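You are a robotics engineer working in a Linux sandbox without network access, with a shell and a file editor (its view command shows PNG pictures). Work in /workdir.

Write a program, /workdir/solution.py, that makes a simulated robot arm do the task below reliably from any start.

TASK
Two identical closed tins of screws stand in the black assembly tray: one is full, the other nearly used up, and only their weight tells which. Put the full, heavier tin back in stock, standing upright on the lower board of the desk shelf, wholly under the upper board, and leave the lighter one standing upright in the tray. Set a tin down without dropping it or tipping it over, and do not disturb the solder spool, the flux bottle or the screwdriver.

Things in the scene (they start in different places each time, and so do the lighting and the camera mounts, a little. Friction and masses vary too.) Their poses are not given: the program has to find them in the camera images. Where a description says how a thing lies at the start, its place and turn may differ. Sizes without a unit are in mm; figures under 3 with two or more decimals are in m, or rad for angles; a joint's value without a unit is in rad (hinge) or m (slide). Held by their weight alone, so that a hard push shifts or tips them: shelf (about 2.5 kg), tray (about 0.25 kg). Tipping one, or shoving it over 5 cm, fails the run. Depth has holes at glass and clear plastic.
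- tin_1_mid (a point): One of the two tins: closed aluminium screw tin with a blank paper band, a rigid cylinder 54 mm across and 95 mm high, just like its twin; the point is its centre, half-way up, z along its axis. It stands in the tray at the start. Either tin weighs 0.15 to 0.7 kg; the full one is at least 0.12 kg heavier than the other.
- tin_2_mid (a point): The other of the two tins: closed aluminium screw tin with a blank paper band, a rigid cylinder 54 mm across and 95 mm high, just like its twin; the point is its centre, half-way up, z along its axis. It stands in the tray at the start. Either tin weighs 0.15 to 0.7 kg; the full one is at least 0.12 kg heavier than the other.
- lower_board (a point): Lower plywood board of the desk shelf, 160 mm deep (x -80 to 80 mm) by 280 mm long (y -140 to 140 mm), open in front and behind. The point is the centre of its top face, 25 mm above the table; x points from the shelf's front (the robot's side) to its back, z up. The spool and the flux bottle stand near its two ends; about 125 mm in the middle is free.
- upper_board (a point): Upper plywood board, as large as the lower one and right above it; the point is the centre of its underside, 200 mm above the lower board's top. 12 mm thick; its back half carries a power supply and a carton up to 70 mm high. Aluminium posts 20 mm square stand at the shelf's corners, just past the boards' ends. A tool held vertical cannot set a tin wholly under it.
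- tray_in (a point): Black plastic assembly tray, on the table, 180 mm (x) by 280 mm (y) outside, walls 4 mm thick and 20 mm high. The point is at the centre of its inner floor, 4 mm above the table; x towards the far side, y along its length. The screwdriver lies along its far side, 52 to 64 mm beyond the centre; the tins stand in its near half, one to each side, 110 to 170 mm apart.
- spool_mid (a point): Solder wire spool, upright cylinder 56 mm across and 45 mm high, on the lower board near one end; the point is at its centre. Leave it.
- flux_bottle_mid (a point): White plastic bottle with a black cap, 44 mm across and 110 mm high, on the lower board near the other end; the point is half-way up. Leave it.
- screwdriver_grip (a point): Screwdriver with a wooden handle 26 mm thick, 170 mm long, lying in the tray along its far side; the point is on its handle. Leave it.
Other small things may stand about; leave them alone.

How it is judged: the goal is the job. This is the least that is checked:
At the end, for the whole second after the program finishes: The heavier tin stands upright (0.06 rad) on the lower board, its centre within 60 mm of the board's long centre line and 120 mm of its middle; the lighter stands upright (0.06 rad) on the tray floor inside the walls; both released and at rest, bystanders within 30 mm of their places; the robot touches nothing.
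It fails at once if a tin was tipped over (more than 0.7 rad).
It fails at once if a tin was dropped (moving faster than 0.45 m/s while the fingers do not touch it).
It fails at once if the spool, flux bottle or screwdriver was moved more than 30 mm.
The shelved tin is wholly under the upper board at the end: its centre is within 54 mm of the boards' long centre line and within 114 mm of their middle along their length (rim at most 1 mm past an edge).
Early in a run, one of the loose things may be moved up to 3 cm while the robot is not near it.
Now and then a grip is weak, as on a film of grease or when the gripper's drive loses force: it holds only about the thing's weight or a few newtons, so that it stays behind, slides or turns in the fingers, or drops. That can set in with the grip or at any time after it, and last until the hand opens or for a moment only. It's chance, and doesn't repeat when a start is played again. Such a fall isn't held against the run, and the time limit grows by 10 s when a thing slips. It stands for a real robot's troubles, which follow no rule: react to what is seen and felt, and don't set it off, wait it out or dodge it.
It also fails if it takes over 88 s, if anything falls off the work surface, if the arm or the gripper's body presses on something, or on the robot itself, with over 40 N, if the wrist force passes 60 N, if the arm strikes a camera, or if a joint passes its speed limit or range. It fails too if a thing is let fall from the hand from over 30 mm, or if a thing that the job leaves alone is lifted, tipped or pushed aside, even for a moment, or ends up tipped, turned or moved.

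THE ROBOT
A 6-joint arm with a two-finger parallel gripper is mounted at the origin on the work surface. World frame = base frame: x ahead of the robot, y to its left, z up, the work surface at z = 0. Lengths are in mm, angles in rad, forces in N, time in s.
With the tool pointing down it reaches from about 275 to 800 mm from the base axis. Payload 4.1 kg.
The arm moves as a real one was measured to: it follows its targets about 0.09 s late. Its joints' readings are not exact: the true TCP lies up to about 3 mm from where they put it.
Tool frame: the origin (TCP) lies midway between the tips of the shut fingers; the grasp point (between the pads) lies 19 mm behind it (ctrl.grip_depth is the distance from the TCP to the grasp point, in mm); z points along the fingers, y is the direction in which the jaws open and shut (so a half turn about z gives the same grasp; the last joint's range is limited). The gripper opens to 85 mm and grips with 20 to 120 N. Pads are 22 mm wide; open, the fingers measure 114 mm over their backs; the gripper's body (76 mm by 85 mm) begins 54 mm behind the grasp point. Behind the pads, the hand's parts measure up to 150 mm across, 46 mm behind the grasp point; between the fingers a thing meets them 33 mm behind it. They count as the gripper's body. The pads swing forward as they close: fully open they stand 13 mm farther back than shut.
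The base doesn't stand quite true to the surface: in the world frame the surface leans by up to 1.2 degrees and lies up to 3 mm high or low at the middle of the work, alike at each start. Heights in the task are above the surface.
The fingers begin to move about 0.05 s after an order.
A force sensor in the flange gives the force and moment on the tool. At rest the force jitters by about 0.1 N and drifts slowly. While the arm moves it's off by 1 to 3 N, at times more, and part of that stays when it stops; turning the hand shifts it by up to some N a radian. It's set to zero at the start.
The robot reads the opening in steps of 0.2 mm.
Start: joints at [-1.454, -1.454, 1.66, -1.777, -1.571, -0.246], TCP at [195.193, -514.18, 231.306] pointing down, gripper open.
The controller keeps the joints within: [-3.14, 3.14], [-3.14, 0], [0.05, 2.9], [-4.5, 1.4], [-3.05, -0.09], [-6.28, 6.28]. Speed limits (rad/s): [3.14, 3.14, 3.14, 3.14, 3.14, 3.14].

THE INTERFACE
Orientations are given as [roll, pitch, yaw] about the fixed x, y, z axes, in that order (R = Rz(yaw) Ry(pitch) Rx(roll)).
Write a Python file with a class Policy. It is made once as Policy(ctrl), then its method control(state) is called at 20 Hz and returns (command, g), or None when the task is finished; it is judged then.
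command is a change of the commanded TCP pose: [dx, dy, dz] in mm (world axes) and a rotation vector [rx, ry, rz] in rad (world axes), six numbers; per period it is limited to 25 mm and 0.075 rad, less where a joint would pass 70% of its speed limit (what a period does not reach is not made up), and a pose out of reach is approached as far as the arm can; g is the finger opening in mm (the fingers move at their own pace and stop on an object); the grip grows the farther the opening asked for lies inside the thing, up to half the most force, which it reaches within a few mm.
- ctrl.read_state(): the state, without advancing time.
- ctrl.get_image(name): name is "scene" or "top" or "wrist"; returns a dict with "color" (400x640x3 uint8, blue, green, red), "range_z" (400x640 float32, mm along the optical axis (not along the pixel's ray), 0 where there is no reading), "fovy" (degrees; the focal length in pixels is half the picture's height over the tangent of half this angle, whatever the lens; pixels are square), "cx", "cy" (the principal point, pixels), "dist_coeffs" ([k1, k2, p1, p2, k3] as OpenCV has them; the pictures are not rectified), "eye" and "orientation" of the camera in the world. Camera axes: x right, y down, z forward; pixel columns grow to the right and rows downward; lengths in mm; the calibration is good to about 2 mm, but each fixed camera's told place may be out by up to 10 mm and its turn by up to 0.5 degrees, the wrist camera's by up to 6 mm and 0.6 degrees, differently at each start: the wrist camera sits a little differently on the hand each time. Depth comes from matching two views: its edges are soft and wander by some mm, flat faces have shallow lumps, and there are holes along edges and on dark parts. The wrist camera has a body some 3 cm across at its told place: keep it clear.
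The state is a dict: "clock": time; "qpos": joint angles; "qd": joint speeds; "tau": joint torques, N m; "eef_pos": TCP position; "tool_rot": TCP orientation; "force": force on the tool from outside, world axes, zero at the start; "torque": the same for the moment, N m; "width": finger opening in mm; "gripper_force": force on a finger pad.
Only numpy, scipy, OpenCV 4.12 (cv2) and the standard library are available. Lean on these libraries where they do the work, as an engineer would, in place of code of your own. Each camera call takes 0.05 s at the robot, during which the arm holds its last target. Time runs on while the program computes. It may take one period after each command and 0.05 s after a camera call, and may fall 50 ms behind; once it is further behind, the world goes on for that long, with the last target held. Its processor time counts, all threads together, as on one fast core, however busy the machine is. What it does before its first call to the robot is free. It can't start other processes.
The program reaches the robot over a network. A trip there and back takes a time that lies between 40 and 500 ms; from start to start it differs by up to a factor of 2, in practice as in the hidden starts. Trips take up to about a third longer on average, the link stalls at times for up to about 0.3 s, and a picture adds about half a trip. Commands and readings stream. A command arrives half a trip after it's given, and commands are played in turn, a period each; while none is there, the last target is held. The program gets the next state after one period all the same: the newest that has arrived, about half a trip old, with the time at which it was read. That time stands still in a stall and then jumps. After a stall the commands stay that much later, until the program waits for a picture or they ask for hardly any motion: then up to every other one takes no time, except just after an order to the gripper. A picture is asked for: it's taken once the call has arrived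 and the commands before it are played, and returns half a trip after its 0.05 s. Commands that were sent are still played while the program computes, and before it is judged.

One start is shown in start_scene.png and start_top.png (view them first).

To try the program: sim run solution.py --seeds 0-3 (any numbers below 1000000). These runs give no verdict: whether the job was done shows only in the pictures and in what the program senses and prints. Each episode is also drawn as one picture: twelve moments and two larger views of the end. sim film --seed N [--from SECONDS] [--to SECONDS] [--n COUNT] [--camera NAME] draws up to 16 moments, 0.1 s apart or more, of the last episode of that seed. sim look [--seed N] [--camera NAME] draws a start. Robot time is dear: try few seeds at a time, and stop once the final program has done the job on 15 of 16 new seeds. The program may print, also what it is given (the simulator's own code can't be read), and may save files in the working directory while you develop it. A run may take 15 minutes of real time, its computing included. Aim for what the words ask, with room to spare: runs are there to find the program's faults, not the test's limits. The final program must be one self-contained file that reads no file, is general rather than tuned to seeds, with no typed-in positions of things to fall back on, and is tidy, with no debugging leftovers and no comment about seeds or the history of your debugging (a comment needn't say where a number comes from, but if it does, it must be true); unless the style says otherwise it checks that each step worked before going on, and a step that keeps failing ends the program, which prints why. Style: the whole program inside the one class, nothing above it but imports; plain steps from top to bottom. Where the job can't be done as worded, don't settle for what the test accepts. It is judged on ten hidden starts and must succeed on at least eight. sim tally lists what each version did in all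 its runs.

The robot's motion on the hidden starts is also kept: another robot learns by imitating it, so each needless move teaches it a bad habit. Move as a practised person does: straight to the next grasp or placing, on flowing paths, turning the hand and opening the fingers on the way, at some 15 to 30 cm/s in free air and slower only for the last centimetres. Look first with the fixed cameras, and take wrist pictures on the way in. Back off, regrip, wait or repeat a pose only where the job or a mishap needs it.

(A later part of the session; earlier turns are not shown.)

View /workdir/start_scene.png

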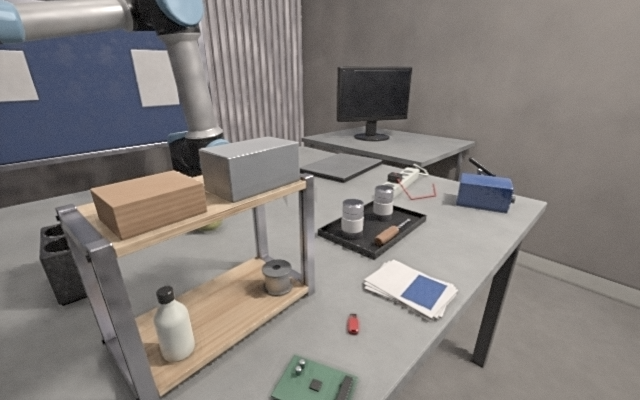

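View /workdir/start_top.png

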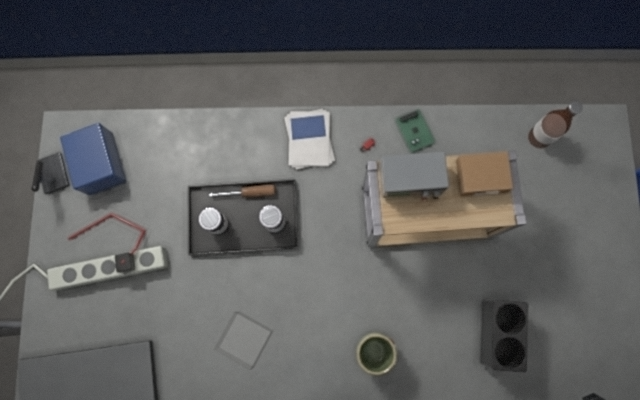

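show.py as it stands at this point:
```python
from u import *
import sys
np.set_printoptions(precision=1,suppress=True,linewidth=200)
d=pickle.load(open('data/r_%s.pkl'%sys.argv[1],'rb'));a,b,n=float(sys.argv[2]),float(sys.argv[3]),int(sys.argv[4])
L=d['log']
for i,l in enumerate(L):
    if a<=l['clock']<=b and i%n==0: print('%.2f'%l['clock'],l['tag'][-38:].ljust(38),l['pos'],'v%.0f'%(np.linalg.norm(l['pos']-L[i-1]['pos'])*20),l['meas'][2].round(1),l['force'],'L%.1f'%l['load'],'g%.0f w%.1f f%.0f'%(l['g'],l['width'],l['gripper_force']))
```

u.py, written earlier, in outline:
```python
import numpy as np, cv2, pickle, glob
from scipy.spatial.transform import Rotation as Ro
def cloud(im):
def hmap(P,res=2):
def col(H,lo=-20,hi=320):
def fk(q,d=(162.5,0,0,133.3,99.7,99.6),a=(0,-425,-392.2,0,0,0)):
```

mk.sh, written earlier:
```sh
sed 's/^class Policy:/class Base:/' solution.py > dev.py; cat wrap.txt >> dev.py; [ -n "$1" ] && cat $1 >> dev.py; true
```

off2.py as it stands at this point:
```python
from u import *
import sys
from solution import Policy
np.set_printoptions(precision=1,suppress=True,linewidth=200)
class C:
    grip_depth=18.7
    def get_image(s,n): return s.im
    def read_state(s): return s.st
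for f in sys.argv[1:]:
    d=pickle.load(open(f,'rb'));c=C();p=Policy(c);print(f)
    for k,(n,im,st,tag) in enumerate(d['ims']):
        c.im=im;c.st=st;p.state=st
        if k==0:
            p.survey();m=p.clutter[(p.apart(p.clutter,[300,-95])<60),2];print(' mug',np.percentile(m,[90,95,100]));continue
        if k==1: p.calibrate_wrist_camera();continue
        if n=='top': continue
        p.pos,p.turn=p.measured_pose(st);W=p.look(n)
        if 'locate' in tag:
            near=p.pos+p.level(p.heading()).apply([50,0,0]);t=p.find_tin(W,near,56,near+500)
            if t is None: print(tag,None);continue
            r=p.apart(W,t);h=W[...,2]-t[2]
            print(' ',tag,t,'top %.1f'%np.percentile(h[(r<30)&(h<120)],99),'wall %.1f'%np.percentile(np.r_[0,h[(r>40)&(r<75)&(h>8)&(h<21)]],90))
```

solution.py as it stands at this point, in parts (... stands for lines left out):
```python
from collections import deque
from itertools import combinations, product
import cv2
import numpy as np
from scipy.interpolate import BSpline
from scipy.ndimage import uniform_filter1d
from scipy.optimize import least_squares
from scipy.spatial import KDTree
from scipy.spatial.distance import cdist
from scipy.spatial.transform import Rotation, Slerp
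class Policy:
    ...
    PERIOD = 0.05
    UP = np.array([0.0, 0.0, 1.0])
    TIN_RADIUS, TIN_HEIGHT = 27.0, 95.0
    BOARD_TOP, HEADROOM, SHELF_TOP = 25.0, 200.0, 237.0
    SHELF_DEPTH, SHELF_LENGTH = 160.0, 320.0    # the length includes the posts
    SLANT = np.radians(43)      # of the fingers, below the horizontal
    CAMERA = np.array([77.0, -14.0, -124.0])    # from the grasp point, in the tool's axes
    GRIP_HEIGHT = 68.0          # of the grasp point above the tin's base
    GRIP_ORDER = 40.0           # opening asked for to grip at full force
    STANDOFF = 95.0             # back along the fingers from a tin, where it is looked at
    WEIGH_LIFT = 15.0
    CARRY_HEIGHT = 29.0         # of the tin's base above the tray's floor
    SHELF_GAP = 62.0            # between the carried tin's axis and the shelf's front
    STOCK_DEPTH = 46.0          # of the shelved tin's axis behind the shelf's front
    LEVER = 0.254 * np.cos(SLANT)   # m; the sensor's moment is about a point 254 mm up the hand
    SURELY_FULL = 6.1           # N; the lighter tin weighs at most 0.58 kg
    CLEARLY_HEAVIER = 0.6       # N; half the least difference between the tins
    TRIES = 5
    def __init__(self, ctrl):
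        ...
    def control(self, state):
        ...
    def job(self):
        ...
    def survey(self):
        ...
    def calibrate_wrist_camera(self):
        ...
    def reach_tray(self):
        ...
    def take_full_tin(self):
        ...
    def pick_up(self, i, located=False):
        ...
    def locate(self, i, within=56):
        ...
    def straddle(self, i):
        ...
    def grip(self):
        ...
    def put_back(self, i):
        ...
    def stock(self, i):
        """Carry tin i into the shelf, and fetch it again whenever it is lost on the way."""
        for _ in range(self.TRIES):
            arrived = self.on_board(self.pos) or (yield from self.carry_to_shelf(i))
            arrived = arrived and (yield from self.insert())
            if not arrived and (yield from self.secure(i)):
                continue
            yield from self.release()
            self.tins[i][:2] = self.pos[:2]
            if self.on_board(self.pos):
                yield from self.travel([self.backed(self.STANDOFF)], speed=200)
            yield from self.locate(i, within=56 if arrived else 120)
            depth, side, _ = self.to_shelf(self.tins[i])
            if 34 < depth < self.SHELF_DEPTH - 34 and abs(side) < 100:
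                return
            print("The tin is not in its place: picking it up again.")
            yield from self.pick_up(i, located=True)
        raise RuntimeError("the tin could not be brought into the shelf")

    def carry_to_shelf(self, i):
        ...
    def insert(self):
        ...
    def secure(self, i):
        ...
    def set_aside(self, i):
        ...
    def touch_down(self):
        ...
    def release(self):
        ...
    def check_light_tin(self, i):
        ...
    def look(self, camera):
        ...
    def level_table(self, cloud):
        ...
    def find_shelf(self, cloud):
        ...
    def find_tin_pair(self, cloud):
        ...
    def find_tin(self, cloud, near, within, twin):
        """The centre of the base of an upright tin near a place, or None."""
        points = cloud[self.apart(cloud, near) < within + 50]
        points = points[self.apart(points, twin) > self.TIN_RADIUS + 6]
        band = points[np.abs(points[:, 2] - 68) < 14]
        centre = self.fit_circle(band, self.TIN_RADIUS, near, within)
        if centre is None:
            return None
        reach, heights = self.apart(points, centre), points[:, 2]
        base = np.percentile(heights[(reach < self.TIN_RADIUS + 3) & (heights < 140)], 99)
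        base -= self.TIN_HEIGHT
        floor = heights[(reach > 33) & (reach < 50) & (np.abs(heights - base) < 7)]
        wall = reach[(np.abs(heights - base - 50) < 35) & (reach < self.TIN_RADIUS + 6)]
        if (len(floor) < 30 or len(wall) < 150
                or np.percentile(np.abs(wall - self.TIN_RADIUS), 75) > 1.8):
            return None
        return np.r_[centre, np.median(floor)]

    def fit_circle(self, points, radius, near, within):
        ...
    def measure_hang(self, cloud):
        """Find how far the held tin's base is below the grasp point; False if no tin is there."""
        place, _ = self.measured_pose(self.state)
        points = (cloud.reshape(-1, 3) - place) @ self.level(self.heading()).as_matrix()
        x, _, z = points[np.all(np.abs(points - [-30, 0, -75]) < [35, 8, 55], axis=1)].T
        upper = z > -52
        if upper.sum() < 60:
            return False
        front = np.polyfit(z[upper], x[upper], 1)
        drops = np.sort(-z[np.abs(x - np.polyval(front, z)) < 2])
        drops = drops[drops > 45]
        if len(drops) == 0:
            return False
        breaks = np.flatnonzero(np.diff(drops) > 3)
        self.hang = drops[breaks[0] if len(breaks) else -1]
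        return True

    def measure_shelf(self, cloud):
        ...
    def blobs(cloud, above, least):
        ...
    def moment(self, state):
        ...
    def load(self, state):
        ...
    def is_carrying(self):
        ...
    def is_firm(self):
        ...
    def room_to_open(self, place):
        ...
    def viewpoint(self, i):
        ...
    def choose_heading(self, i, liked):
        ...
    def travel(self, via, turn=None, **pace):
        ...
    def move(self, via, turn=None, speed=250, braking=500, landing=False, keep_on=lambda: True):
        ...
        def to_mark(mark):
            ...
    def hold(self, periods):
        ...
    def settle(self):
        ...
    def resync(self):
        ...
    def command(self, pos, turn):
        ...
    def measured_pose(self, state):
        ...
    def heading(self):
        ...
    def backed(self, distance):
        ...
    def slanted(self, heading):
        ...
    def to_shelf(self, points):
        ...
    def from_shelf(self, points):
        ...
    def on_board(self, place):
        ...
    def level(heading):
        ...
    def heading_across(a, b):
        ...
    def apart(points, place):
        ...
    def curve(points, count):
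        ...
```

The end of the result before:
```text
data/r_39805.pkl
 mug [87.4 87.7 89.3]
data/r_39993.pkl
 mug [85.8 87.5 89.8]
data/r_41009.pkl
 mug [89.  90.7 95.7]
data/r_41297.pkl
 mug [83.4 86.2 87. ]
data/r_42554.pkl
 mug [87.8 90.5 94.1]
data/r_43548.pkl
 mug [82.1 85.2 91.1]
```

```bash
cd /workdir; sed -i "s/if 'locate' in tag:/if st['width']>60:/" off2.py; python3 off2.py data/r_*.pkl
```

```text
data/r_39805.pkl
 mug [87.4 87.7 89.3]
   [586.5 279.4   3.9] top 95.7 wall 15.2
   [568.3 140.    4.9] top 95.4 wall 15.4
   [586.9 279.2   3.7] top 95.7 wall 15.1
   [ 566.2 -185.3   28.4] top 96.0 wall 0.0
data/r_39993.pkl
 mug [85.8 87.5 89.8]
   [ 653.8 -288.7    9.1] top 96.0 wall 19.0
   [ 657.8 -154.6    8.9] top 96.5 wall 14.8
   [ 654.3 -289.4    9.1] top 96.4 wall 18.7
   [634.4 227.1  29.3] top 96.2 wall 0.0
data/r_41009.pkl
 mug [89.  90.7 95.7]
   [656.2 228.1  10.6] top 95.9 wall 13.9
   [617.1 113.4  10.6] top 96.2 wall 15.9
   [656.6 228.2  10.7] top 96.1 wall 7.2
   [656.6 228.2  10.9] top 95.7 wall 15.0
   [656.7 228.2  11. ] top 95.6 wall 14.5
   [ 653.3 -214.1   32.3] top 96.0 wall 0.0
data/r_41297.pkl
 mug [83.4 86.2 87. ]
   [ 629.6 -232.7   -0.2] top 96.7 wall 15.5
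   [ 629.5 -232.4    0.1] top 95.5 wall 16.1
   [ 664.3 -110.2   -0.7] top 96.5 wall 15.3
   [ 630.2 -232.6   -0.3] top 96.6 wall 15.6
   [622.9 202.1  19.6] top 97.0 wall 0.0
   [623.1 202.   19.6] top 96.9 wall 0.0
   [623.1 202.   19.6] top 96.9 wall 0.0
   [623.1 201.9  19.6] top 97.0 wall 0.0
   [623.1 202.   19.6] top 96.8 wall 0.0
data/r_42554.pkl
 mug [87.8 90.5 94.1]
   [610.4 289.5  11.6] top 95.9 wall 15.5
   [603.  145.9  10.9] top 95.9 wall 16.8
 None
 None
 None
 None
 None
data/r_43548.pkl
 mug [82.1 85.2 91.1]
   [ 606.7 -291.1    3.8] top 95.7 wall 15.5
   [ 628.5 -156.2    4.4] top 95.7 wall 15.7
   [ 607.2 -292.     3.8] top 95.7 wall 15.5
   [577.9 162.8  27.1] top 95.9 wall 0.0
```

```bash
cd /workdir; sh mk.sh f1.txt; sim run dev.py --seeds 1-3; sim run dev.py --seeds 6
```

```text
seed 1: ran (34.47 s, 0.15 s of it while the program computed)
  peaks (forces smoothed over 0.04 s; joint_speed as a share of its limit): {'wrist_N': 15.88, 'joint_speed': 0.54}
  printed:
      t=7.4 hang True 68.7 w 5.46 gf 66
    Tin 1 weighs 0.56 kg.
      t=13.7 hang True 68.8 w 1.86 gf 66
    Tin 2 weighs 0.19 kg.
      t=20.0 hang True 67.6 w 5.59 gf 66
    Tin 1 weighs 0.57 kg.
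    FAULT feel 21.7667 [431.  26. 104.]
    The tin slipped or met something.
      t=22.6 hang True 67.0 w 5.59 gf 66
    The tin is not in its place: picking it up again.
      t=27.2 hang True 66.7 w 5.55 gf 65
      t=29.2 hang True 66.2 w 5.55 gf 65
    Done: the full tin is on the shelf and the light one in the tray.
    log 39805 tins [[565.7, -185.2, 28.4], [569.3, 140.6, 5.8]] shelf [[46.1, -18.6, 28.4], [93.1, 303.9, 5.8]] [ 518. -173.   29.] 0.13 side -17.156262377335032 q3 2.83 fix [ 2.4  4.  -0. ]
seed 2: ran (25.23 s)
  peaks (forces smoothed over 0.04 s; joint_speed as a share of its limit): {'wrist_N': 7.56, 'joint_speed': 0.63}
  printed:
      t=6.0 hang True 67.4 w 4.92 gf 66
    Tin 1 weighs 0.50 kg.
      t=11.9 hang True 66.9 w 2.95 gf 65
    Tin 2 weighs 0.30 kg.
      t=17.8 hang True 66.9 w 4.94 gf 65
    Tin 1 weighs 0.50 kg.
      t=20.9 hang True 67.6 w 4.94 gf 65
    FAULT drop 21.5333 [624. 201. 104.]
    The tin slipped or met something.
      t=22.3 hang True 52.7 w 4.94 gf 0
    Done: the full tin is on the shelf and the light one in the tray.
    log 41297 tins [[741.3, 288.1, 19.3], [664.8, -109.9, -1.7]] shelf [[117.1, 97.8, 19.3], [87.5, -306.4, -1.7]] [614. 205.  20.] -0.12 side -2.251553646090997 q3 2.48 fix [ 5.1 -0.6 -0. ]
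seed 3: ran (19.29 s, 0.11 s of it while the program computed)
  peaks (forces smoothed over 0.04 s; joint_speed as a share of its limit): {'wrist_N': 7.52, 'joint_speed': 0.52}
  printed:
      t=7.1 hang True 67.7 w 1.92 gf 66
    Tin 1 weighs 0.20 kg.
      t=12.9 hang True 67.7 w 5.34 gf 66
    Tin 2 weighs 0.54 kg.
    FAULT drop 14.3083 [460. -10. 108.]
    The tin slipped or met something.
      t=15.2 hang True 55.3 w 5.34 gf 0
    Stopped: the wrist camera does not show the tin standing upright
    log 42554 tins [[610.6, 288.5, 10.7], [457.8, -39.7, 10.9]] shelf [[80.5, 454.6, 10.7], [-77.8, 129.1, 10.9]] [ 538. -167.   25.] 0.02 side None q3 2.73 fix [-0.5 -0.2 -0. ]
seed 1 drawn, picture: /workdir/pics/film_18_1.png
seed 2 drawn, picture: /workdir/pics/film_18_2.png
seed 3 drawn, picture: /workdir/pics/film_18_3.png
3 run
seed 6: ran (36.89 s, 0.06 s of it while the program computed)
  peaks (forces smoothed over 0.04 s; joint_speed as a share of its limit): {'wrist_N': 13.14, 'joint_speed': 0.59}
  printed:
      t=6.3 hang True 67.5 w 5.91 gf 66
    Tin 1 weighs 0.60 kg.
      t=12.8 hang True 67.0 w 2.38 gf 66
    Tin 2 weighs 0.24 kg.
      t=19.3 hang True 67.3 w 5.91 gf 66
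    Tin 1 weighs 0.60 kg.
    FAULT weak 20.425 [ 512. -140.  100.]
    The tin slipped or met something.
      t=21.6 hang True 53.9 w 5.91 gf 0
    The tin is not in its place: picking it up again.
    The fingers did not close on the tin.
    The fingers did not close on the tin.
    The fingers did not close on the tin.
    The fingers did not close on the tin.
    The fingers did not close on the tin.
    Stopped: the tin keeps slipping from the fingers
    log 43548 tins [[560.3, 16.8, 25.8], [629.9, -155.5, 5.6]] shelf [[33.9, -141.5, 25.8], [110.1, -311.0, 5.6]] [532. 160.  25.] -0.04 side None q3 2.67 fix [-0.1 -1.8 -0. ]
seed 6 drawn, picture: /workdir/pics/film_19_6.png
1 run
```

```bash
cd /workdir; sim film --seed 3 --from 14.3 --to 15.1 --n 9 --camera wrist;  sim film --seed 2 --from 21.5 --to 22.3 --n 9 --camera wrist; sim film --seed 6 --from 20.4 --to 21.5 --n 12 --camera scene; python3 show.py 43548 20.3 24 2
```

View /workdir/pics/film_19_6.png

View /workdir/pics/part_4_3.png

View /workdir/pics/part_5_2.png

```text
picture: /workdir/pics/part_4_3.png
picture: /workdir/pics/part_5_2.png
picture: /workdir/pics/part_6_6.png
20.33 stock/carry_to_shelf/move              [ 525.2 -155.4   99.6] v200 99.0 [-2.2 -1.8 -3.7] L7.8 g40 w52.4 f67
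20.43 stock/carry_to_shelf/move              [ 512.3 -140.2   99.6] v200 99.0 [ 0.8 -5.  -2.8] L5.6 g40 w52.4 f67
20.51 stock/carry_to_shelf/move              [ 499.8 -124.6   99.7] v200 99.2 [ 1.4 -7.2 -3.1] L4.8 g40 w52.4 f67
20.62 stock/carry_to_shelf/move              [ 488.9 -107.8   99.9] v200 99.0 [ 0.5 -5.6 -3.4] L5.8 g40 w52.4 f67
20.73 stock/carry_to_shelf/move              [479.8 -90.  100.2] v200 99.0 [ 0.5 -5.3 -2.7] L5.8 g40 w52.4 f67
20.82 stock/carry_to_shelf/move              [476.3 -81.7 100.4] v60 99.4 [ 0.3 -5.8  3.7] L-0.2 g40 w54.2 f0
20.94 stock/secure/settle/hold               [475.9 -80.8 100.4] v0 99.7 [ 1.2 -6.1  3. ] L-0.7 g40 w54.2 f0
21.04 stock/secure/settle/hold               [475.9 -80.8 100.4] v0 100.0 [ 0.4 -7.8  3.4] L-1.5 g40 w54.2 f1
21.13 stock/secure/settle/hold               [475.9 -80.8 100.4] v0 100.2 [ 0.1 -3.8  2. ] L0.7 g40 w54.2 f0
21.22 stock/secure/settle/hold               [475.9 -80.8 100.4] v0 100.4 [ 0.5 -4.3  1.6] L0.3 g40 w54.2 f0
21.32 stock/secure/set_aside/travel/move     [475.9 -80.8 100.4] v0 100.5 [ 1.3 -5.5  2.7] L-0.0 g40 w54.2 f0
21.70 stock/secure/set_aside/travel/move     [475.9 -80.8 100.4] v0 100.4 [ 0.8 -5.6  2.9] L-0.2 g40 w54.2 f0
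21.80 stock/secure/set_aside/travel/move     [475.9 -80.8 100.4] v0 100.4 [ 1.1 -5.8  2.7] L-0.1 g40 w54.2 f0
21.92 stock/secure/set_aside/travel/move     [475.9 -80.8 100.4] v0 100.3 [ 0.4 -5.4  2.6] L0.0 g40 w54.2 f0
22.02 secure/set_aside/put_back/release/hold [475.9 -80.8 100.4] v0 100.1 [ 0.5 -5.5  2.6] L0.1 g78 w54.2 f0
22.12 secure/set_aside/put_back/release/hold [475.9 -80.8 100.4] v0 100.1 [-0.6 -6.1  2.5] L-0.1 g78 w54.2 f0
22.21 secure/set_aside/put_back/release/hold [475.9 -80.8 100.4] v0 100.4 [ 0.1 -5.   2.9] L-0.1 g78 w54.2 f0
22.32 stock/pick_up/straddle/travel/move     [475.9 -80.8 100.8] v7 100.4 [-0.9 -5.8  2.8] L-0.1 g70 w69.5 f0
22.74 stock/pick_up/straddle/travel/move     [475.9 -80.8 103.5] v38 100.5 [-0.5 -5.7  2.2] L-0.1 g70 w78.0 f0
22.84 stock/pick_up/straddle/travel/move     [476.2 -80.2 110.8] v87 100.5 [-0.3 -5.7  2.2] L0.0 g70 w76.7 f0
22.93 stock/pick_up/straddle/travel/move     [477.6 -77.7 122.8] v134 101.1 [-0.7 -5.9  1.8] L0.2 g70 w70.0 f0
23.03 stock/pick_up/straddle/travel/move     [481.1 -71.2 135.1] v146 104.8 [-0.3 -6.5  1.9] L0.4 g70 w70.0 f0
23.13 stock/pick_up/straddle/travel/move     [486.8 -60.6 143.5] v150 112.3 [-0.6 -6.3  1.6] L0.2 g70 w70.0 f0
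23.24 stock/pick_up/straddle/travel/move     [494.1 -47.1 147.2] v160 124.4 [-0.7 -7.   2.1] L0.0 g70 w70.0 f0
23.34 stock/pick_up/straddle/travel/move     [501.7 -33.1 147.3] v160 136.1 [-0.3 -6.   3. ] L-0.2 g70 w70.0 f0
23.43 stock/pick_up/straddle/travel/move     [509.4 -19.1 145.7] v160 143.5 [-0.5 -6.3  2.9] L-0.3 g70 w70.0 f0
23.53 stock/pick_up/straddle/travel/move     [517.2  -5.4 143.4] v160 147.1 [-0.5 -5.9  2.9] L-0.1 g70 w70.0 f0
23.61 stock/pick_up/straddle/travel/move     [524.8   6.9 140.2] v141 147.5 [ 0.3 -6.6  3.4] L-0.2 g70 w70.0 f0
23.73 stock/pick_up/straddle/travel/move     [530.7  14.9 136.1] v95 145.8 [-14.1 -18.1   4.5] L7.6 g70 w70.0 f6
23.84 stock/pick_up/straddle/travel/move     [534.3  16.9 130.6] v69 143.0 [-0.4 -6.3  1.8] L0.5 g70 w70.0 f0
23.94 stock/pick_up/straddle/travel/move     [538.3  16.7 122.4] v102 139.8 [ 1.1 -4.6  2. ] L-0.1 g70 w70.0 f0
```

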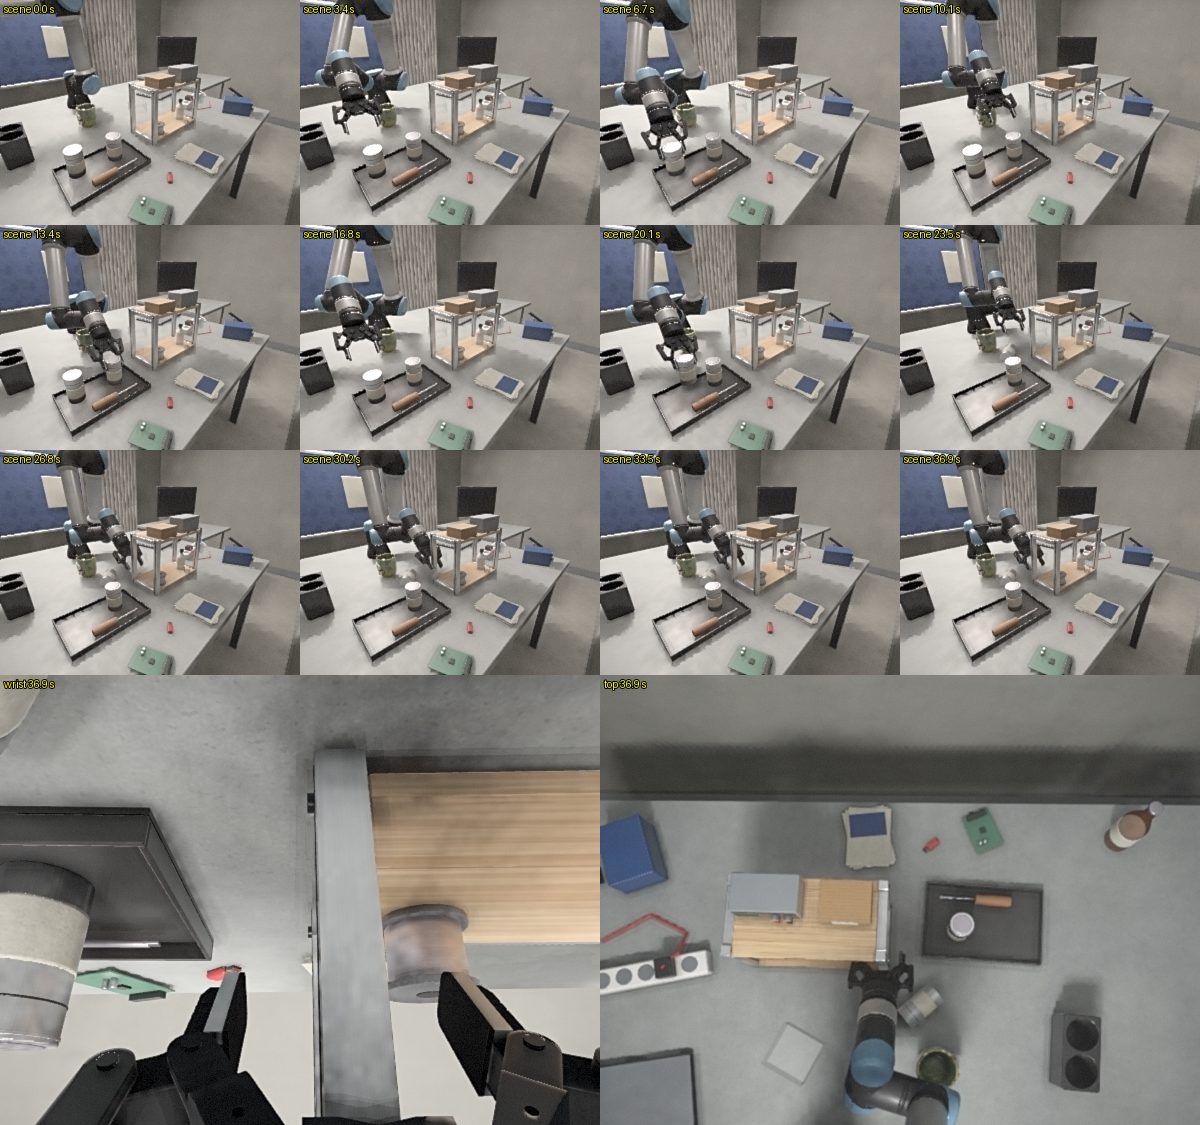

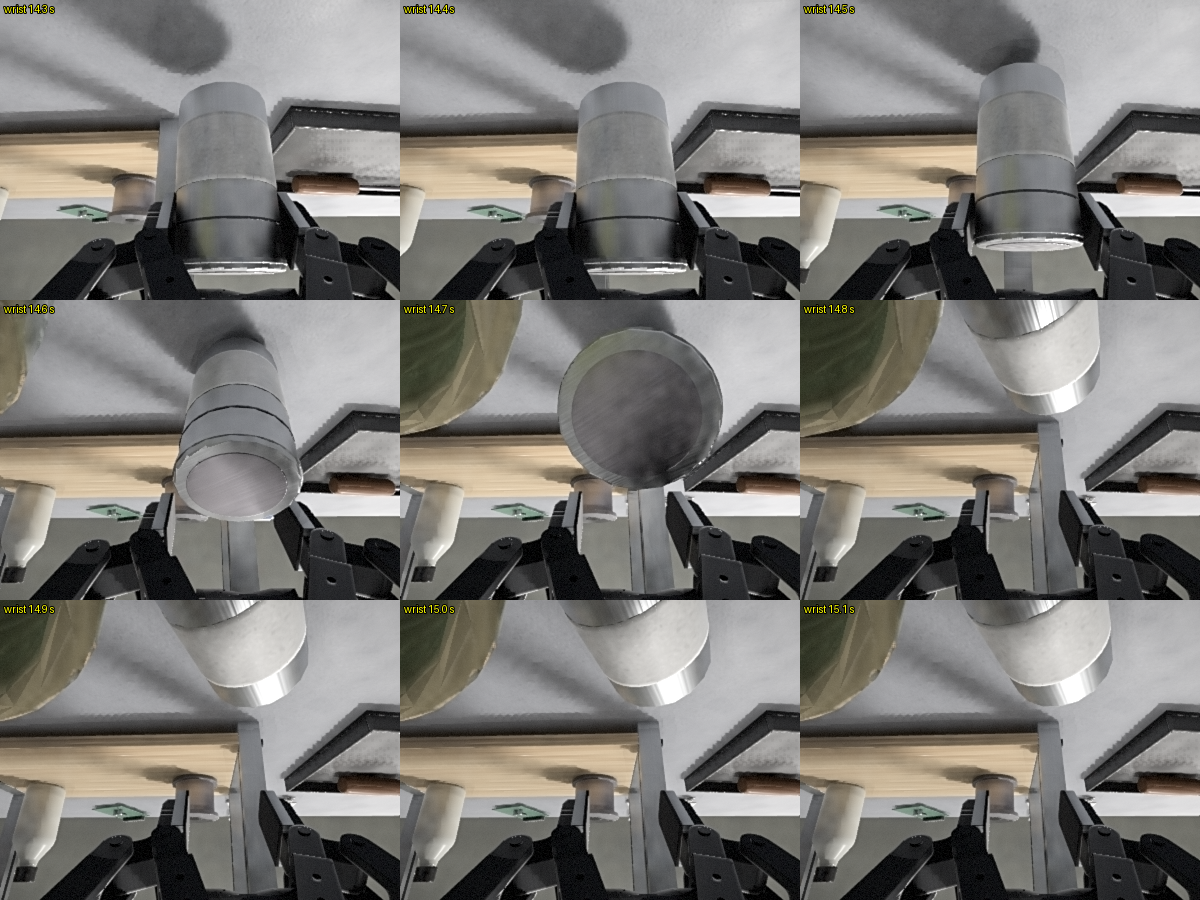

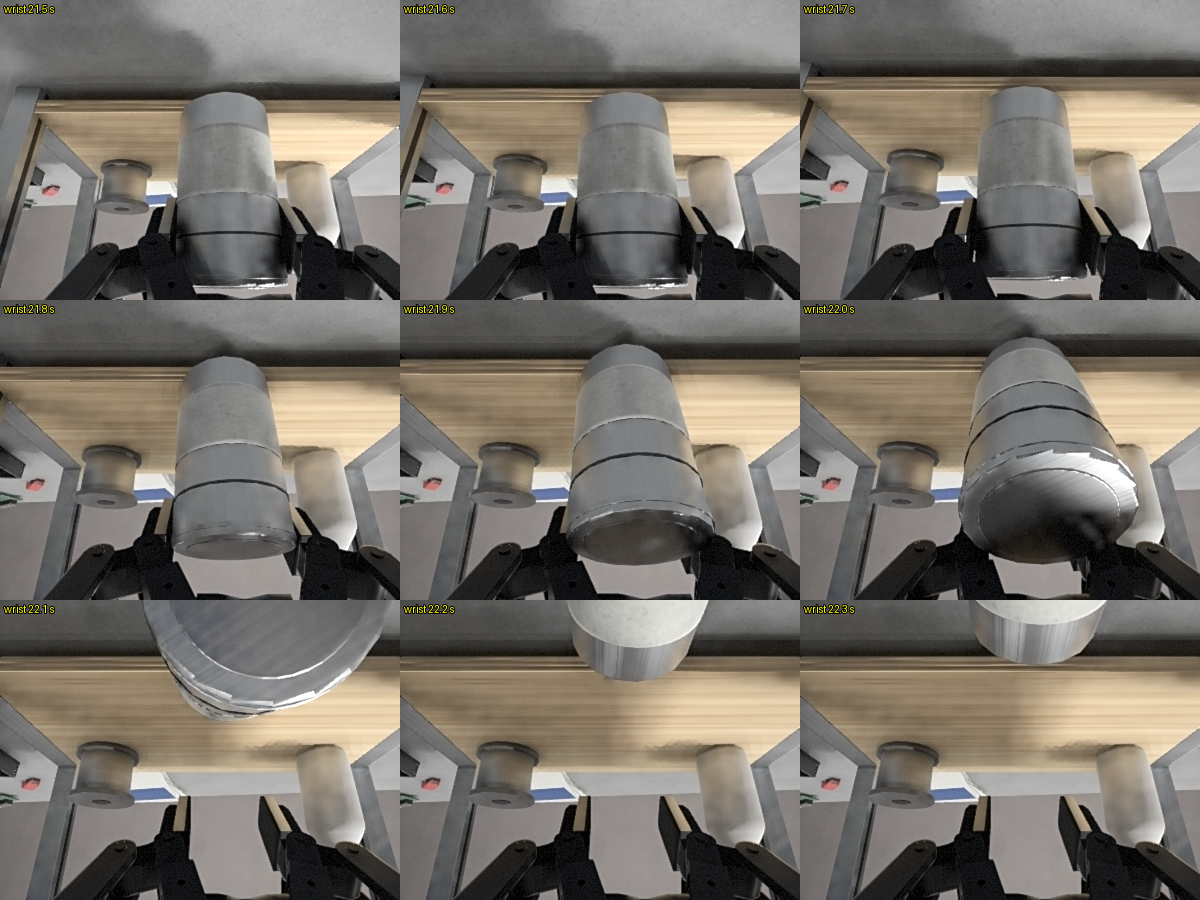

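```bash
cd /workdir; cat > off3.py <<'E'
from u import *
import sys
from solution import Policy
from scipy.optimize import least_squares
np.set_printoptions(precision=1,suppress=True,linewidth=200)
class C:
    grip_depth=18.7
    def get_image(s,n): return s.im
    def read_state(s): return s.st
for f in sys.argv[1:]:
    d=pickle.load(open(f,'rb'));c=C();p=Policy(c);print(f)
    for k,(n,im,st,tag) in enumerate(d['ims']):
        c.im=im;c.st=st;p.state=st
        if k==0: p.survey();continue
        if k==1: p.calibrate_wrist_camera();continue
        if n=='top': continue
        p.pos,p.turn=p.measured_pose(st);W=p.look(n)
        if st['width']<=60: print('   hang',p.measure_hang(W),round(p.hang,1),st['width'],round(st['gripper_force']));continue
        for near,w in [(p.pos+p.level(p.heading()).apply([50,0,0]),56),(p.pos,120)]+[(t,40) for t in p.tins]:
            t=p.find_tin(W,near,w,near+500)
            if t is None: continue
            r=p.apart(W,t);h=W[...,2]-t[2];q=W[(abs(h-50)<35)&(r<33)]
            fit=least_squares(lambda c:p.apart(q,c)-c[2],np.r_[t[:2],27],loss='soft_l1').x
            print(' ',k,w,t,'n',len(q),'res',np.percentile(abs(p.apart(q,t)-27),[75,90]),'R %.1f'%fit[2],'top %.1f'%np.percentile(h[(r<30)&(h<140)],99))
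E
python3 off3.py data/r_*.pkl
```

```text
data/r_39805.pkl
  2 56 [586.5 279.5   3.7] n 1767 res [0.8 1.1] R 27.0 top 96.1
  2 120 [586.5 279.5   3.7] n 1767 res [0.8 1.1] R 27.0 top 96.1
  2 40 [586.5 279.5   3.7] n 1767 res [0.8 1.1] R 27.0 top 96.1
  2 40 [568.8 140.8   6. ] n 2113 res [0.8 1.2] R 26.6 top 95.7
   hang True 68.7 52.53000000000001 66
  4 56 [568.2 140.2   4.8] n 1894 res [0.7 1.1] R 26.5 top 95.5
  4 120 [568.2 140.2   4.8] n 1894 res [0.7 1.1] R 26.5 top 95.5
  4 40 [586.3 279.    2.9] n 2318 res [0.9 1.3] R 26.5 top 95.6
  4 40 [568.2 140.2   4.8] n 1894 res [0.7 1.1] R 26.5 top 95.5
   hang True 68.8 52.53000000000001 66
  6 56 [586.8 279.1   3.7] n 1905 res [0.8 1.1] R 26.6 top 95.5
  6 120 [586.8 279.1   3.7] n 1905 res [0.8 1.1] R 26.6 top 95.5
  6 40 [586.8 279.1   3.7] n 1905 res [0.8 1.1] R 26.6 top 95.5
  6 40 [569.3 140.6   5.8] n 2262 res [0.8 1.1] R 27.0 top 95.9
   hang True 67.6 52.53000000000001 66
   hang True 67.0 52.53000000000001 66
  9 56 [430.7  15.5   0.8] n 5968 res [0.7 1. ] R 26.8 top 94.2
  9 120 [430.7  15.5   0.8] n 5968 res [0.7 1. ] R 26.8 top 94.2
   hang True 66.7 52.53000000000001 65
   hang True 66.2 52.53000000000001 65
  12 56 [ 565.7 -185.2   28.4] n 1935 res [0.8 1.2] R 26.8 top 96.0
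  12 120 [ 565.7 -185.2   28.4] n 1935 res [0.8 1.2] R 26.8 top 96.0
data/r_39993.pkl
  2 56 [ 653.8 -288.7    9.1] n 1742 res [0.7 1.1] R 26.5 top 96.0
  2 120 [ 653.8 -288.7    9.1] n 1742 res [0.7 1.1] R 26.5 top 96.0
  2 40 [ 653.8 -288.7    9.1] n 1742 res [0.7 1.1] R 26.5 top 96.0
  2 40 [ 656.7 -154.4    7.8] n 2034 res [0.8 1.1] R 26.8 top 95.4
   hang True 67.9 52.7 65
  4 56 [ 657.8 -154.6    8.9] n 1916 res [0.8 1.1] R 27.0 top 96.5
  4 120 [ 657.8 -154.6    8.9] n 1916 res [0.8 1.1] R 27.0 top 96.5
  4 40 [ 655.5 -288.7   10.5] n 2204 res [0.8 1.2] R 26.5 top 95.7
  4 40 [ 657.8 -154.6    8.9] n 1916 res [0.8 1.1] R 27.0 top 96.5
   hang True 67.1 52.7 66
  6 56 [ 654.3 -289.4    9.1] n 1912 res [0.7 1. ] R 26.7 top 96.4
  6 120 [ 654.3 -289.4    9.1] n 1912 res [0.7 1. ] R 26.7 top 96.4
  6 40 [ 654.3 -289.4    9.1] n 1912 res [0.7 1. ] R 26.7 top 96.4
  6 40 [ 657.1 -155.3    7.5] n 2322 res [0.8 1.2] R 26.6 top 96.1
   hang True 66.9 52.7 65
   hang True 66.6 52.7 65
  9 56 [634.4 227.1  29.3] n 1924 res [0.8 1.1] R 26.8 top 96.2
  9 120 [634.4 227.1  29.3] n 1924 res [0.8 1.1] R 26.8 top 96.2
data/r_41009.pkl
  2 56 [656.2 228.1  10.6] n 1956 res [0.7 1.1] R 26.5 top 95.9
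  2 120 [656.2 228.1  10.6] n 1956 res [0.7 1.1] R 26.5 top 95.9
  2 40 [656.2 228.1  10.6] n 1956 res [0.7 1.1] R 26.5 top 95.9
  2 40 [617.4 113.5  10.8] n 2088 res [0.8 1.1] R 26.6 top 95.9
   hang True 66.8 52.7 66
  4 56 [617.1 113.4  10.6] n 1935 res [0.8 1.1] R 26.7 top 96.2
  4 120 [656.6 228.6  10.8] n 2306 res [0.8 1.1] R 26.6 top 95.8
  4 40 [656.6 228.6  10.8] n 2307 res [0.8 1.1] R 26.6 top 95.7
  4 40 [617.1 113.4  10.6] n 1935 res [0.8 1.1] R 26.7 top 96.2
   hang True 68.7 52.7 65
  6 56 [656.6 228.2  10.7] n 1941 res [0.8 1.1] R 27.0 top 96.1
  6 120 [656.6 228.2  10.7] n 1941 res [0.8 1.1] R 27.0 top 96.1
  6 40 [656.6 228.2  10.7] n 1941 res [0.8 1.1] R 27.0 top 96.1
  6 40 [617.7 113.7  10.8] n 2140 res [0.8 1.1] R 26.6 top 95.8
   hang True 83.9 53.720000000000006 12
  8 56 [656.6 228.2  10.9] n 5184 res [0.6 0.9] R 26.8 top 95.7
  8 120 [617.6 113.4  10.9] n 5937 res [0.8 1.1] R 27.1 top 95.9
  8 40 [656.6 228.2  10.9] n 5184 res [0.6 0.9] R 26.8 top 95.7
  8 40 [617.6 113.4  10.9] n 5937 res [0.8 1.1] R 27.1 top 95.9
   hang True 84.7 53.55 14
  10 56 [656.7 228.2  11. ] n 5172 res [0.6 0.9] R 26.8 top 95.6
  10 120 [617.6 113.5  10.9] n 5930 res [0.8 1.1] R 27.1 top 95.7
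  10 40 [656.7 228.2  11. ] n 5172 res [0.6 0.9] R 26.8 top 95.6
  10 40 [617.6 113.5  10.9] n 5930 res [0.8 1.1] R 27.1 top 95.7
   hang True 67.4 52.7 66
   hang True 66.1 52.7 66
  13 56 [ 653.3 -214.1   32.3] n 1945 res [0.7 1.1] R 27.0 top 96.0
  13 120 [ 653.3 -214.1   32.3] n 1945 res [0.7 1.1] R 27.0 top 96.0
data/r_41297.pkl
  2 56 [ 629.6 -232.6   -0.1] n 1891 res [0.7 1. ] R 26.6 top 96.5
  2 120 [ 663.7 -109.2   -0.2] n 2261 res [0.8 1.2] R 26.7 top 96.2
  2 40 [ 629.6 -232.6   -0.1] n 1891 res [0.7 1. ] R 26.6 top 96.5
  2 40 [ 663.7 -109.2   -0.2] n 2261 res [0.8 1.2] R 26.7 top 96.3
   hang True 67.4 52.7 66
  4 56 [ 664.2 -110.1   -0.7] n 1904 res [0.7 1.1] R 26.7 top 96.8
  4 120 [ 664.2 -110.1   -0.7] n 1904 res [0.7 1.1] R 26.7 top 96.8
  4 40 [ 630.9 -232.7   -0.3] n 2161 res [0.9 1.2] R 26.6 top 96.2
  4 40 [ 664.2 -110.1   -0.7] n 1904 res [0.7 1.1] R 26.7 top 96.8
   hang True 66.9 52.7 65
  6 56 [ 630.1 -232.3   -0.3] n 1957 res [0.8 1.1] R 26.6 top 96.8
  6 120 [ 664.1 -108.7   -0.3] n 2363 res [0.9 1.3] R 26.6 top 96.3
  6 40 [ 630.1 -232.3   -0.3] n 1957 res [0.8 1.1] R 26.6 top 96.8
  6 40 [ 664.1 -108.7   -0.4] n 2362 res [0.9 1.3] R 26.6 top 96.4
   hang True 66.9 52.7 65
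   hang True 67.6 52.7 65
   hang True 52.7 39.95 0
  10 40 [ 664.8 -109.9   -1.7] n 438 res [1.2 1.6] R 24.0 top 89.0
data/r_42554.pkl
  2 56 [610.5 289.4  11.6] n 1999 res [0.7 1. ] R 26.9 top 95.9
  2 120 [610.5 289.4  11.6] n 1999 res [0.7 1. ] R 26.9 top 95.9
  2 40 [610.5 289.4  11.6] n 1999 res [0.7 1. ] R 26.9 top 95.9
  2 40 [603.1 147.1  12.1] n 2300 res [0.8 1.1] R 26.9 top 95.5
   hang True 67.7 52.36000000000001 66
  4 56 [603.1 145.7  10.9] n 1880 res [0.7 1. ] R 26.7 top 95.7
  4 120 [603.1 145.7  10.9] n 1880 res [0.7 1. ] R 26.7 top 95.7
  4 40 [610.6 288.5  10.7] n 2351 res [0.8 1.2] R 26.6 top 95.8
  4 40 [603.1 145.7  10.9] n 1880 res [0.7 1. ] R 26.7 top 95.7
   hang True 67.7 52.36000000000001 66
   hang True 55.3 39.95 0
data/r_43548.pkl
  2 56 [ 606.7 -291.1    3.8] n 1889 res [0.8 1.1] R 26.9 top 95.7
  2 120 [ 606.7 -291.1    3.8] n 1889 res [0.8 1.1] R 26.9 top 95.7
  2 40 [ 606.7 -291.1    3.8] n 1889 res [0.8 1.1] R 26.9 top 95.7
  2 40 [ 627.6 -156.7    3.3] n 2394 res [0.8 1.2] R 26.6 top 95.2
   hang True 67.5 52.36000000000001 66
  4 56 [ 628.5 -156.2    4.4] n 1913 res [0.7 1. ] R 27.2 top 95.7
  4 120 [ 628.5 -156.2    4.4] n 1913 res [0.7 1. ] R 27.2 top 95.7
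  4 40 [ 608.1 -290.8    5. ] n 2189 res [0.8 1.1] R 26.3 top 95.4
  4 40 [ 628.5 -156.2    4.4] n 1913 res [0.7 1. ] R 27.2 top 95.7
   hang True 67.0 52.36000000000001 66
  6 56 [ 607.2 -292.     3.8] n 1921 res [0.7 1. ] R 26.5 top 95.7
  6 120 [ 628.1 -157.6    3.4] n 2344 res [0.8 1.2] R 26.6 top 95.2
  6 40 [ 607.2 -292.     3.8] n 1921 res [0.7 1. ] R 26.5 top 95.7
  6 40 [ 628.1 -157.6    3.4] n 2344 res [0.8 1.2] R 26.6 top 95.2
   hang True 67.3 52.36000000000001 66
   hang True 53.9 54.230000000000004 0
  9 120 [552.6  16.2  24.2] n 2080 res [1.3 2.4] R 12.5 top 89.9
  9 40 [ 629.1 -154.8    4.3] n 1246 res [1.  1.4] R 26.6 top 94.2
  10 56 [560.2  16.5  25.7] n 2326 res [0.9 1.3] R 23.7 top 99.6
  10 120 [560.2  16.5  25.7] n 2326 res [0.9 1.3] R 23.7 top 99.6
  10 40 [ 629.8 -155.6    5.6] n 2779 res [0.9 1.3] R 26.6 top 94.6
  11 56 [560.3  16.9  25.7] n 2552 res [0.8 1.2] R 30.0 top 100.9
  11 120 [560.3  16.9  25.7] n 2552 res [0.8 1.2] R 30.0 top 100.9
  11 40 [ 629.9 -155.5    5.6] n 2976 res [0.9 1.3] R 26.8 top 94.8
  12 56 [560.3  16.8  25.8] n 2552 res [0.8 1.2] R 30.7 top 100.8
  12 120 [560.3  17.2  25.8] n 2552 res [0.8 1.2] R 30.7 top 100.8
  12 40 [ 630.  -155.4    5.7] n 2968 res [0.9 1.3] R 27.1 top 94.7
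  13 56 [560.2  17.   25.8] n 2578 res [0.8 1.2] R 21.1 top 100.8
  13 120 [560.3  16.8  25.8] n 2578 res [0.8 1.2] R 21.1 top 100.8
  13 40 [ 629.9 -155.5    5.6] n 2996 res [0.9 1.3] R 26.7 top 94.7
```

```bash
cd /workdir; python3 - <<'E'
s=open('solution.py').read()
def R(a,b):
    global s
    assert s.count(a)==1,(s.count(a),a); s=s.replace(a,b)
def B(a,b,new):
    global s
    i=s.index(a);j=s.index(b,i);s=s[:i]+new+s[j:]
B("        floor = heights[(reach > 33)","        return np.r_[centre, np.median",'''        floor = heights[(reach > 33) & (reach < 50) & (np.abs(heights - base) < 5)]
        wall = points[(np.abs(heights - base - 50) < 35) & (reach < self.TIN_RADIUS + 6)]
        if len(floor) < 30 or len(wall) < 600:
            return None
        # Left free, the radius tells a tin from the bottle, a post or a tin that leans.
        free = least_squares(lambda fit: self.apart(wall[::4], fit) - fit[2],
                             np.r_[centre, self.TIN_RADIUS], loss="soft_l1")
        if abs(free.x[2] - self.TIN_RADIUS) > 1.8 or np.percentile(np.abs(free.fun), 75) > 1.5:
            return None
''')
R("within=56 if arrived else 120","within=56 if arrived else 88")
R('''        if len(drops) == 0:
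            return False
        breaks = np.flatnonzero(np.diff(drops) > 3)
        self.hang = drops[breaks[0] if len(breaks) else -1]
        return True''','''        if len(drops) == 0 or abs(front[0]) > 0.3:
            return False
        breaks = np.flatnonzero(np.diff(drops) > 3)
        hang = drops[breaks[0] if len(breaks) else -1]
        if hang < self.GRIP_HEIGHT - 8:
            return False
        self.hang = hang
        return True''')
R('''base is below the grasp point; False if no tin is there."""''','''base is below the grasp point; False if none hangs there."""''')
open('solution.py','w').write(s)
E
python3 off3.py data/r_43548.pkl data/r_41297.pkl | tail -32; sh mk.sh; sim run dev.py --seeds 10-15 | grep -v drawn
```

```text
  4 40 [ 608.1 -290.8    5. ] n 2189 res [0.8 1.1] R 26.3 top 95.4
  4 40 [ 628.5 -156.2    4.4] n 1913 res [0.7 1. ] R 27.2 top 95.7
   hang True 67.0 52.36000000000001 66
  6 56 [ 607.2 -292.     3.8] n 1920 res [0.7 1. ] R 26.5 top 95.7
  6 120 [ 628.1 -157.6    3.4] n 2344 res [0.8 1.2] R 26.6 top 95.2
  6 40 [ 607.2 -292.     3.8] n 1920 res [0.7 1. ] R 26.5 top 95.7
  6 40 [ 628.1 -157.6    3.4] n 2344 res [0.8 1.2] R 26.6 top 95.3
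   hang True 67.3 52.36000000000001 66
   hang False 67.3 54.230000000000004 0
  9 40 [ 629.1 -154.8    4.3] n 1245 res [1.  1.4] R 26.6 top 94.2
  10 40 [ 629.8 -155.6    5.6] n 2779 res [0.9 1.3] R 26.6 top 94.6
  11 40 [ 629.9 -155.5    5.6] n 2976 res [0.9 1.3] R 26.8 top 94.8
  12 40 [ 630.  -155.4    5.7] n 2968 res [0.9 1.3] R 27.1 top 94.7
  13 40 [ 629.9 -155.5    5.6] n 2996 res [0.9 1.3] R 26.7 top 94.7
data/r_41297.pkl
  2 56 [ 629.6 -232.6   -0.1] n 1891 res [0.7 1. ] R 26.6 top 96.5
  2 120 [ 663.7 -109.2   -0.2] n 2261 res [0.8 1.2] R 26.7 top 96.2
  2 40 [ 629.6 -232.6   -0.1] n 1891 res [0.7 1. ] R 26.6 top 96.5
  2 40 [ 663.7 -109.2   -0.2] n 2261 res [0.8 1.2] R 26.7 top 96.3
   hang True 67.4 52.7 66
  4 56 [ 664.2 -110.1   -0.7] n 1904 res [0.7 1.1] R 26.7 top 96.8
  4 120 [ 664.2 -110.1   -0.7] n 1904 res [0.7 1.1] R 26.7 top 96.8
  4 40 [ 630.9 -232.7   -0.3] n 2161 res [0.9 1.2] R 26.6 top 96.2
  4 40 [ 664.2 -110.1   -0.7] n 1904 res [0.7 1.1] R 26.7 top 96.8
   hang True 66.9 52.7 65
  6 56 [ 630.1 -232.3   -0.3] n 1957 res [0.8 1.1] R 26.6 top 96.8
  6 120 [ 664.1 -108.7   -0.3] n 2363 res [0.9 1.3] R 26.6 top 96.3
  6 40 [ 630.1 -232.3   -0.3] n 1957 res [0.8 1.1] R 26.6 top 96.8
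  6 40 [ 664.1 -108.7   -0.4] n 2362 res [0.9 1.3] R 26.6 top 96.4
   hang True 66.9 52.7 65
   hang True 67.6 52.7 65
   hang False 67.6 39.95 0
seed 10: ran (20.59 s, 0.08 s of it while the program computed)
  peaks (forces smoothed over 0.04 s; joint_speed as a share of its limit): {'wrist_N': 12.7, 'joint_speed': 0.51}
  printed:
      t=5.9 hang True 69.0 w 2.04 gf 64
    Tin 1 weighs 0.21 kg.
      t=12.3 hang True 67.3 w 4.84 gf 64
    Tin 2 weighs 0.49 kg.
      t=15.3 hang True 68.8 w 4.84 gf 64
    Done: the full tin is on the shelf and the light one in the tray.
    log 43722 tins [[615.0, -309.8, 14.9], [653.1, 237.4, 30.2]] shelf [[64.3, -545.6, 14.9], [46.4, 2.7, 30.2]] [607. 239.  30.] -0.1 side 3.884085695179479 q3 2.54 fix [ 4.   3.6 -0. ]
seed 11: ran (28.87 s)
  peaks (forces smoothed over 0.04 s; joint_speed as a share of its limit): {'wrist_N': 9.56, 'joint_speed': 0.6}
  printed:
      t=6.0 hang True 67.1 w 5.42 gf 65
    Tin 1 weighs 0.55 kg.
      t=11.8 hang True 67.4 w 2.05 gf 65
    Tin 2 weighs 0.21 kg.
      t=18.0 hang True 84.1 w 0.12 gf 13
    The grip is weak: setting the tin down to grip it anew.
      t=20.4 hang True 67.7 w 5.28 gf 66
    Tin 1 weighs 0.54 kg.
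      t=23.8 hang True 67.0 w 5.28 gf 66
    Done: the full tin is on the shelf and the light one in the tray.
    log 40489 tins [[582.7, 144.1, 32.5], [659.1, -157.1, 11.7]] shelf [[46.2, 0.5, 32.5], [160.8, -288.4, 11.7]] [537. 150.  33.] -0.13 side -0.783772349904865 q3 2.79 fix [ 4.9 -1.3 -0. ]
seed 12: ran (20.42 s)
  peaks (forces smoothed over 0.04 s; joint_speed as a share of its limit): {'wrist_N': 11.04, 'joint_speed': 0.54}
  printed:
      t=7.2 hang True 66.9 w 2.88 gf 66
    Tin 1 weighs 0.29 kg.
      t=13.0 hang True 67.0 w 5.90 gf 66
    Tin 2 weighs 0.60 kg.
      t=15.4 hang True 67.0 w 5.90 gf 66
    Done: the full tin is on the shelf and the light one in the tray.
    log 41762 tins [[615.8, 235.1, 3.5], [629.6, -213.1, 28.1]] shelf [[-10.7, 432.6, 3.5], [46.1, -12.2, 28.1]] [ 585. -197.   29.] -0.1 side -10.899644771463969 q3 2.5 fix [-1.4  0.4 -0. ]
seed 13: ran (21.06 s)
  peaks (forces smoothed over 0.04 s; joint_speed as a share of its limit): {'wrist_N': 11.69, 'joint_speed': 0.53}
  printed:
      t=7.3 hang True 67.1 w 2.60 gf 67
    Tin 1 weighs 0.27 kg.
      t=13.2 hang True 68.5 w 5.10 gf 67
    Tin 2 weighs 0.52 kg.
      t=16.1 hang True 66.9 w 5.10 gf 66
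    Done: the full tin is on the shelf and the light one in the tray.
    log 43434 tins [[671.8, 254.3, -2.9], [601.9, -194.4, 19.3]] shelf [[87.5, 447.7, -2.9], [46.1, -4.4, 19.3]] [ 556. -187.   19.] -0.06 side -4.421975257151807 q3 2.6 fix [ 0.3 -2.9 -0. ]
seed 14: ran (22.08 s, 0.07 s of it while the program computed)
  peaks (forces smoothed over 0.04 s; joint_speed as a share of its limit): {'wrist_N': 16.5, 'joint_speed': 0.5}
  printed:
      t=7.4 hang True 66.5 w 2.78 gf 66
    Tin 1 weighs 0.28 kg.
      t=13.6 hang True 66.5 w 6.36 gf 65
    Tin 2 weighs 0.65 kg.
      t=16.8 hang True 65.8 w 6.36 gf 65
    Done: the full tin is on the shelf and the light one in the tray.
    log 43070 tins [[581.1, 286.4, 3.6], [599.1, -180.5, 25.1]] shelf [[79.7, 456.3, 3.6], [46.3, -9.7, 25.1]] [ 552. -176.   25.] 0.11 side -8.800077190002206 q3 2.7 fix [ 2.9 -1.4 -0. ]
seed 15: ran (20.3 s)
  peaks (forces smoothed over 0.04 s; joint_speed as a share of its limit): {'wrist_N': 15.88, 'joint_speed': 0.58}
  printed:
      t=5.7 hang True 68.5 w 2.61 gf 65
    Tin 1 weighs 0.27 kg.
      t=12.5 hang True 66.9 w 5.04 gf 67
    Tin 2 weighs 0.51 kg.
      t=15.2 hang True 67.5 w 5.04 gf 67
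    Done: the full tin is on the shelf and the light one in the tray.
    log 40973 tins [[611.4, -289.7, 7.6], [596.2, 169.5, 25.5]] shelf [[123.2, -461.4, 7.6], [46.1, -8.4, 25.5]] [552. 184.  26.] -0.14 side -7.952446619269125 q3 2.71 fix [-0.7  5.4 -0. ]
6 run
```

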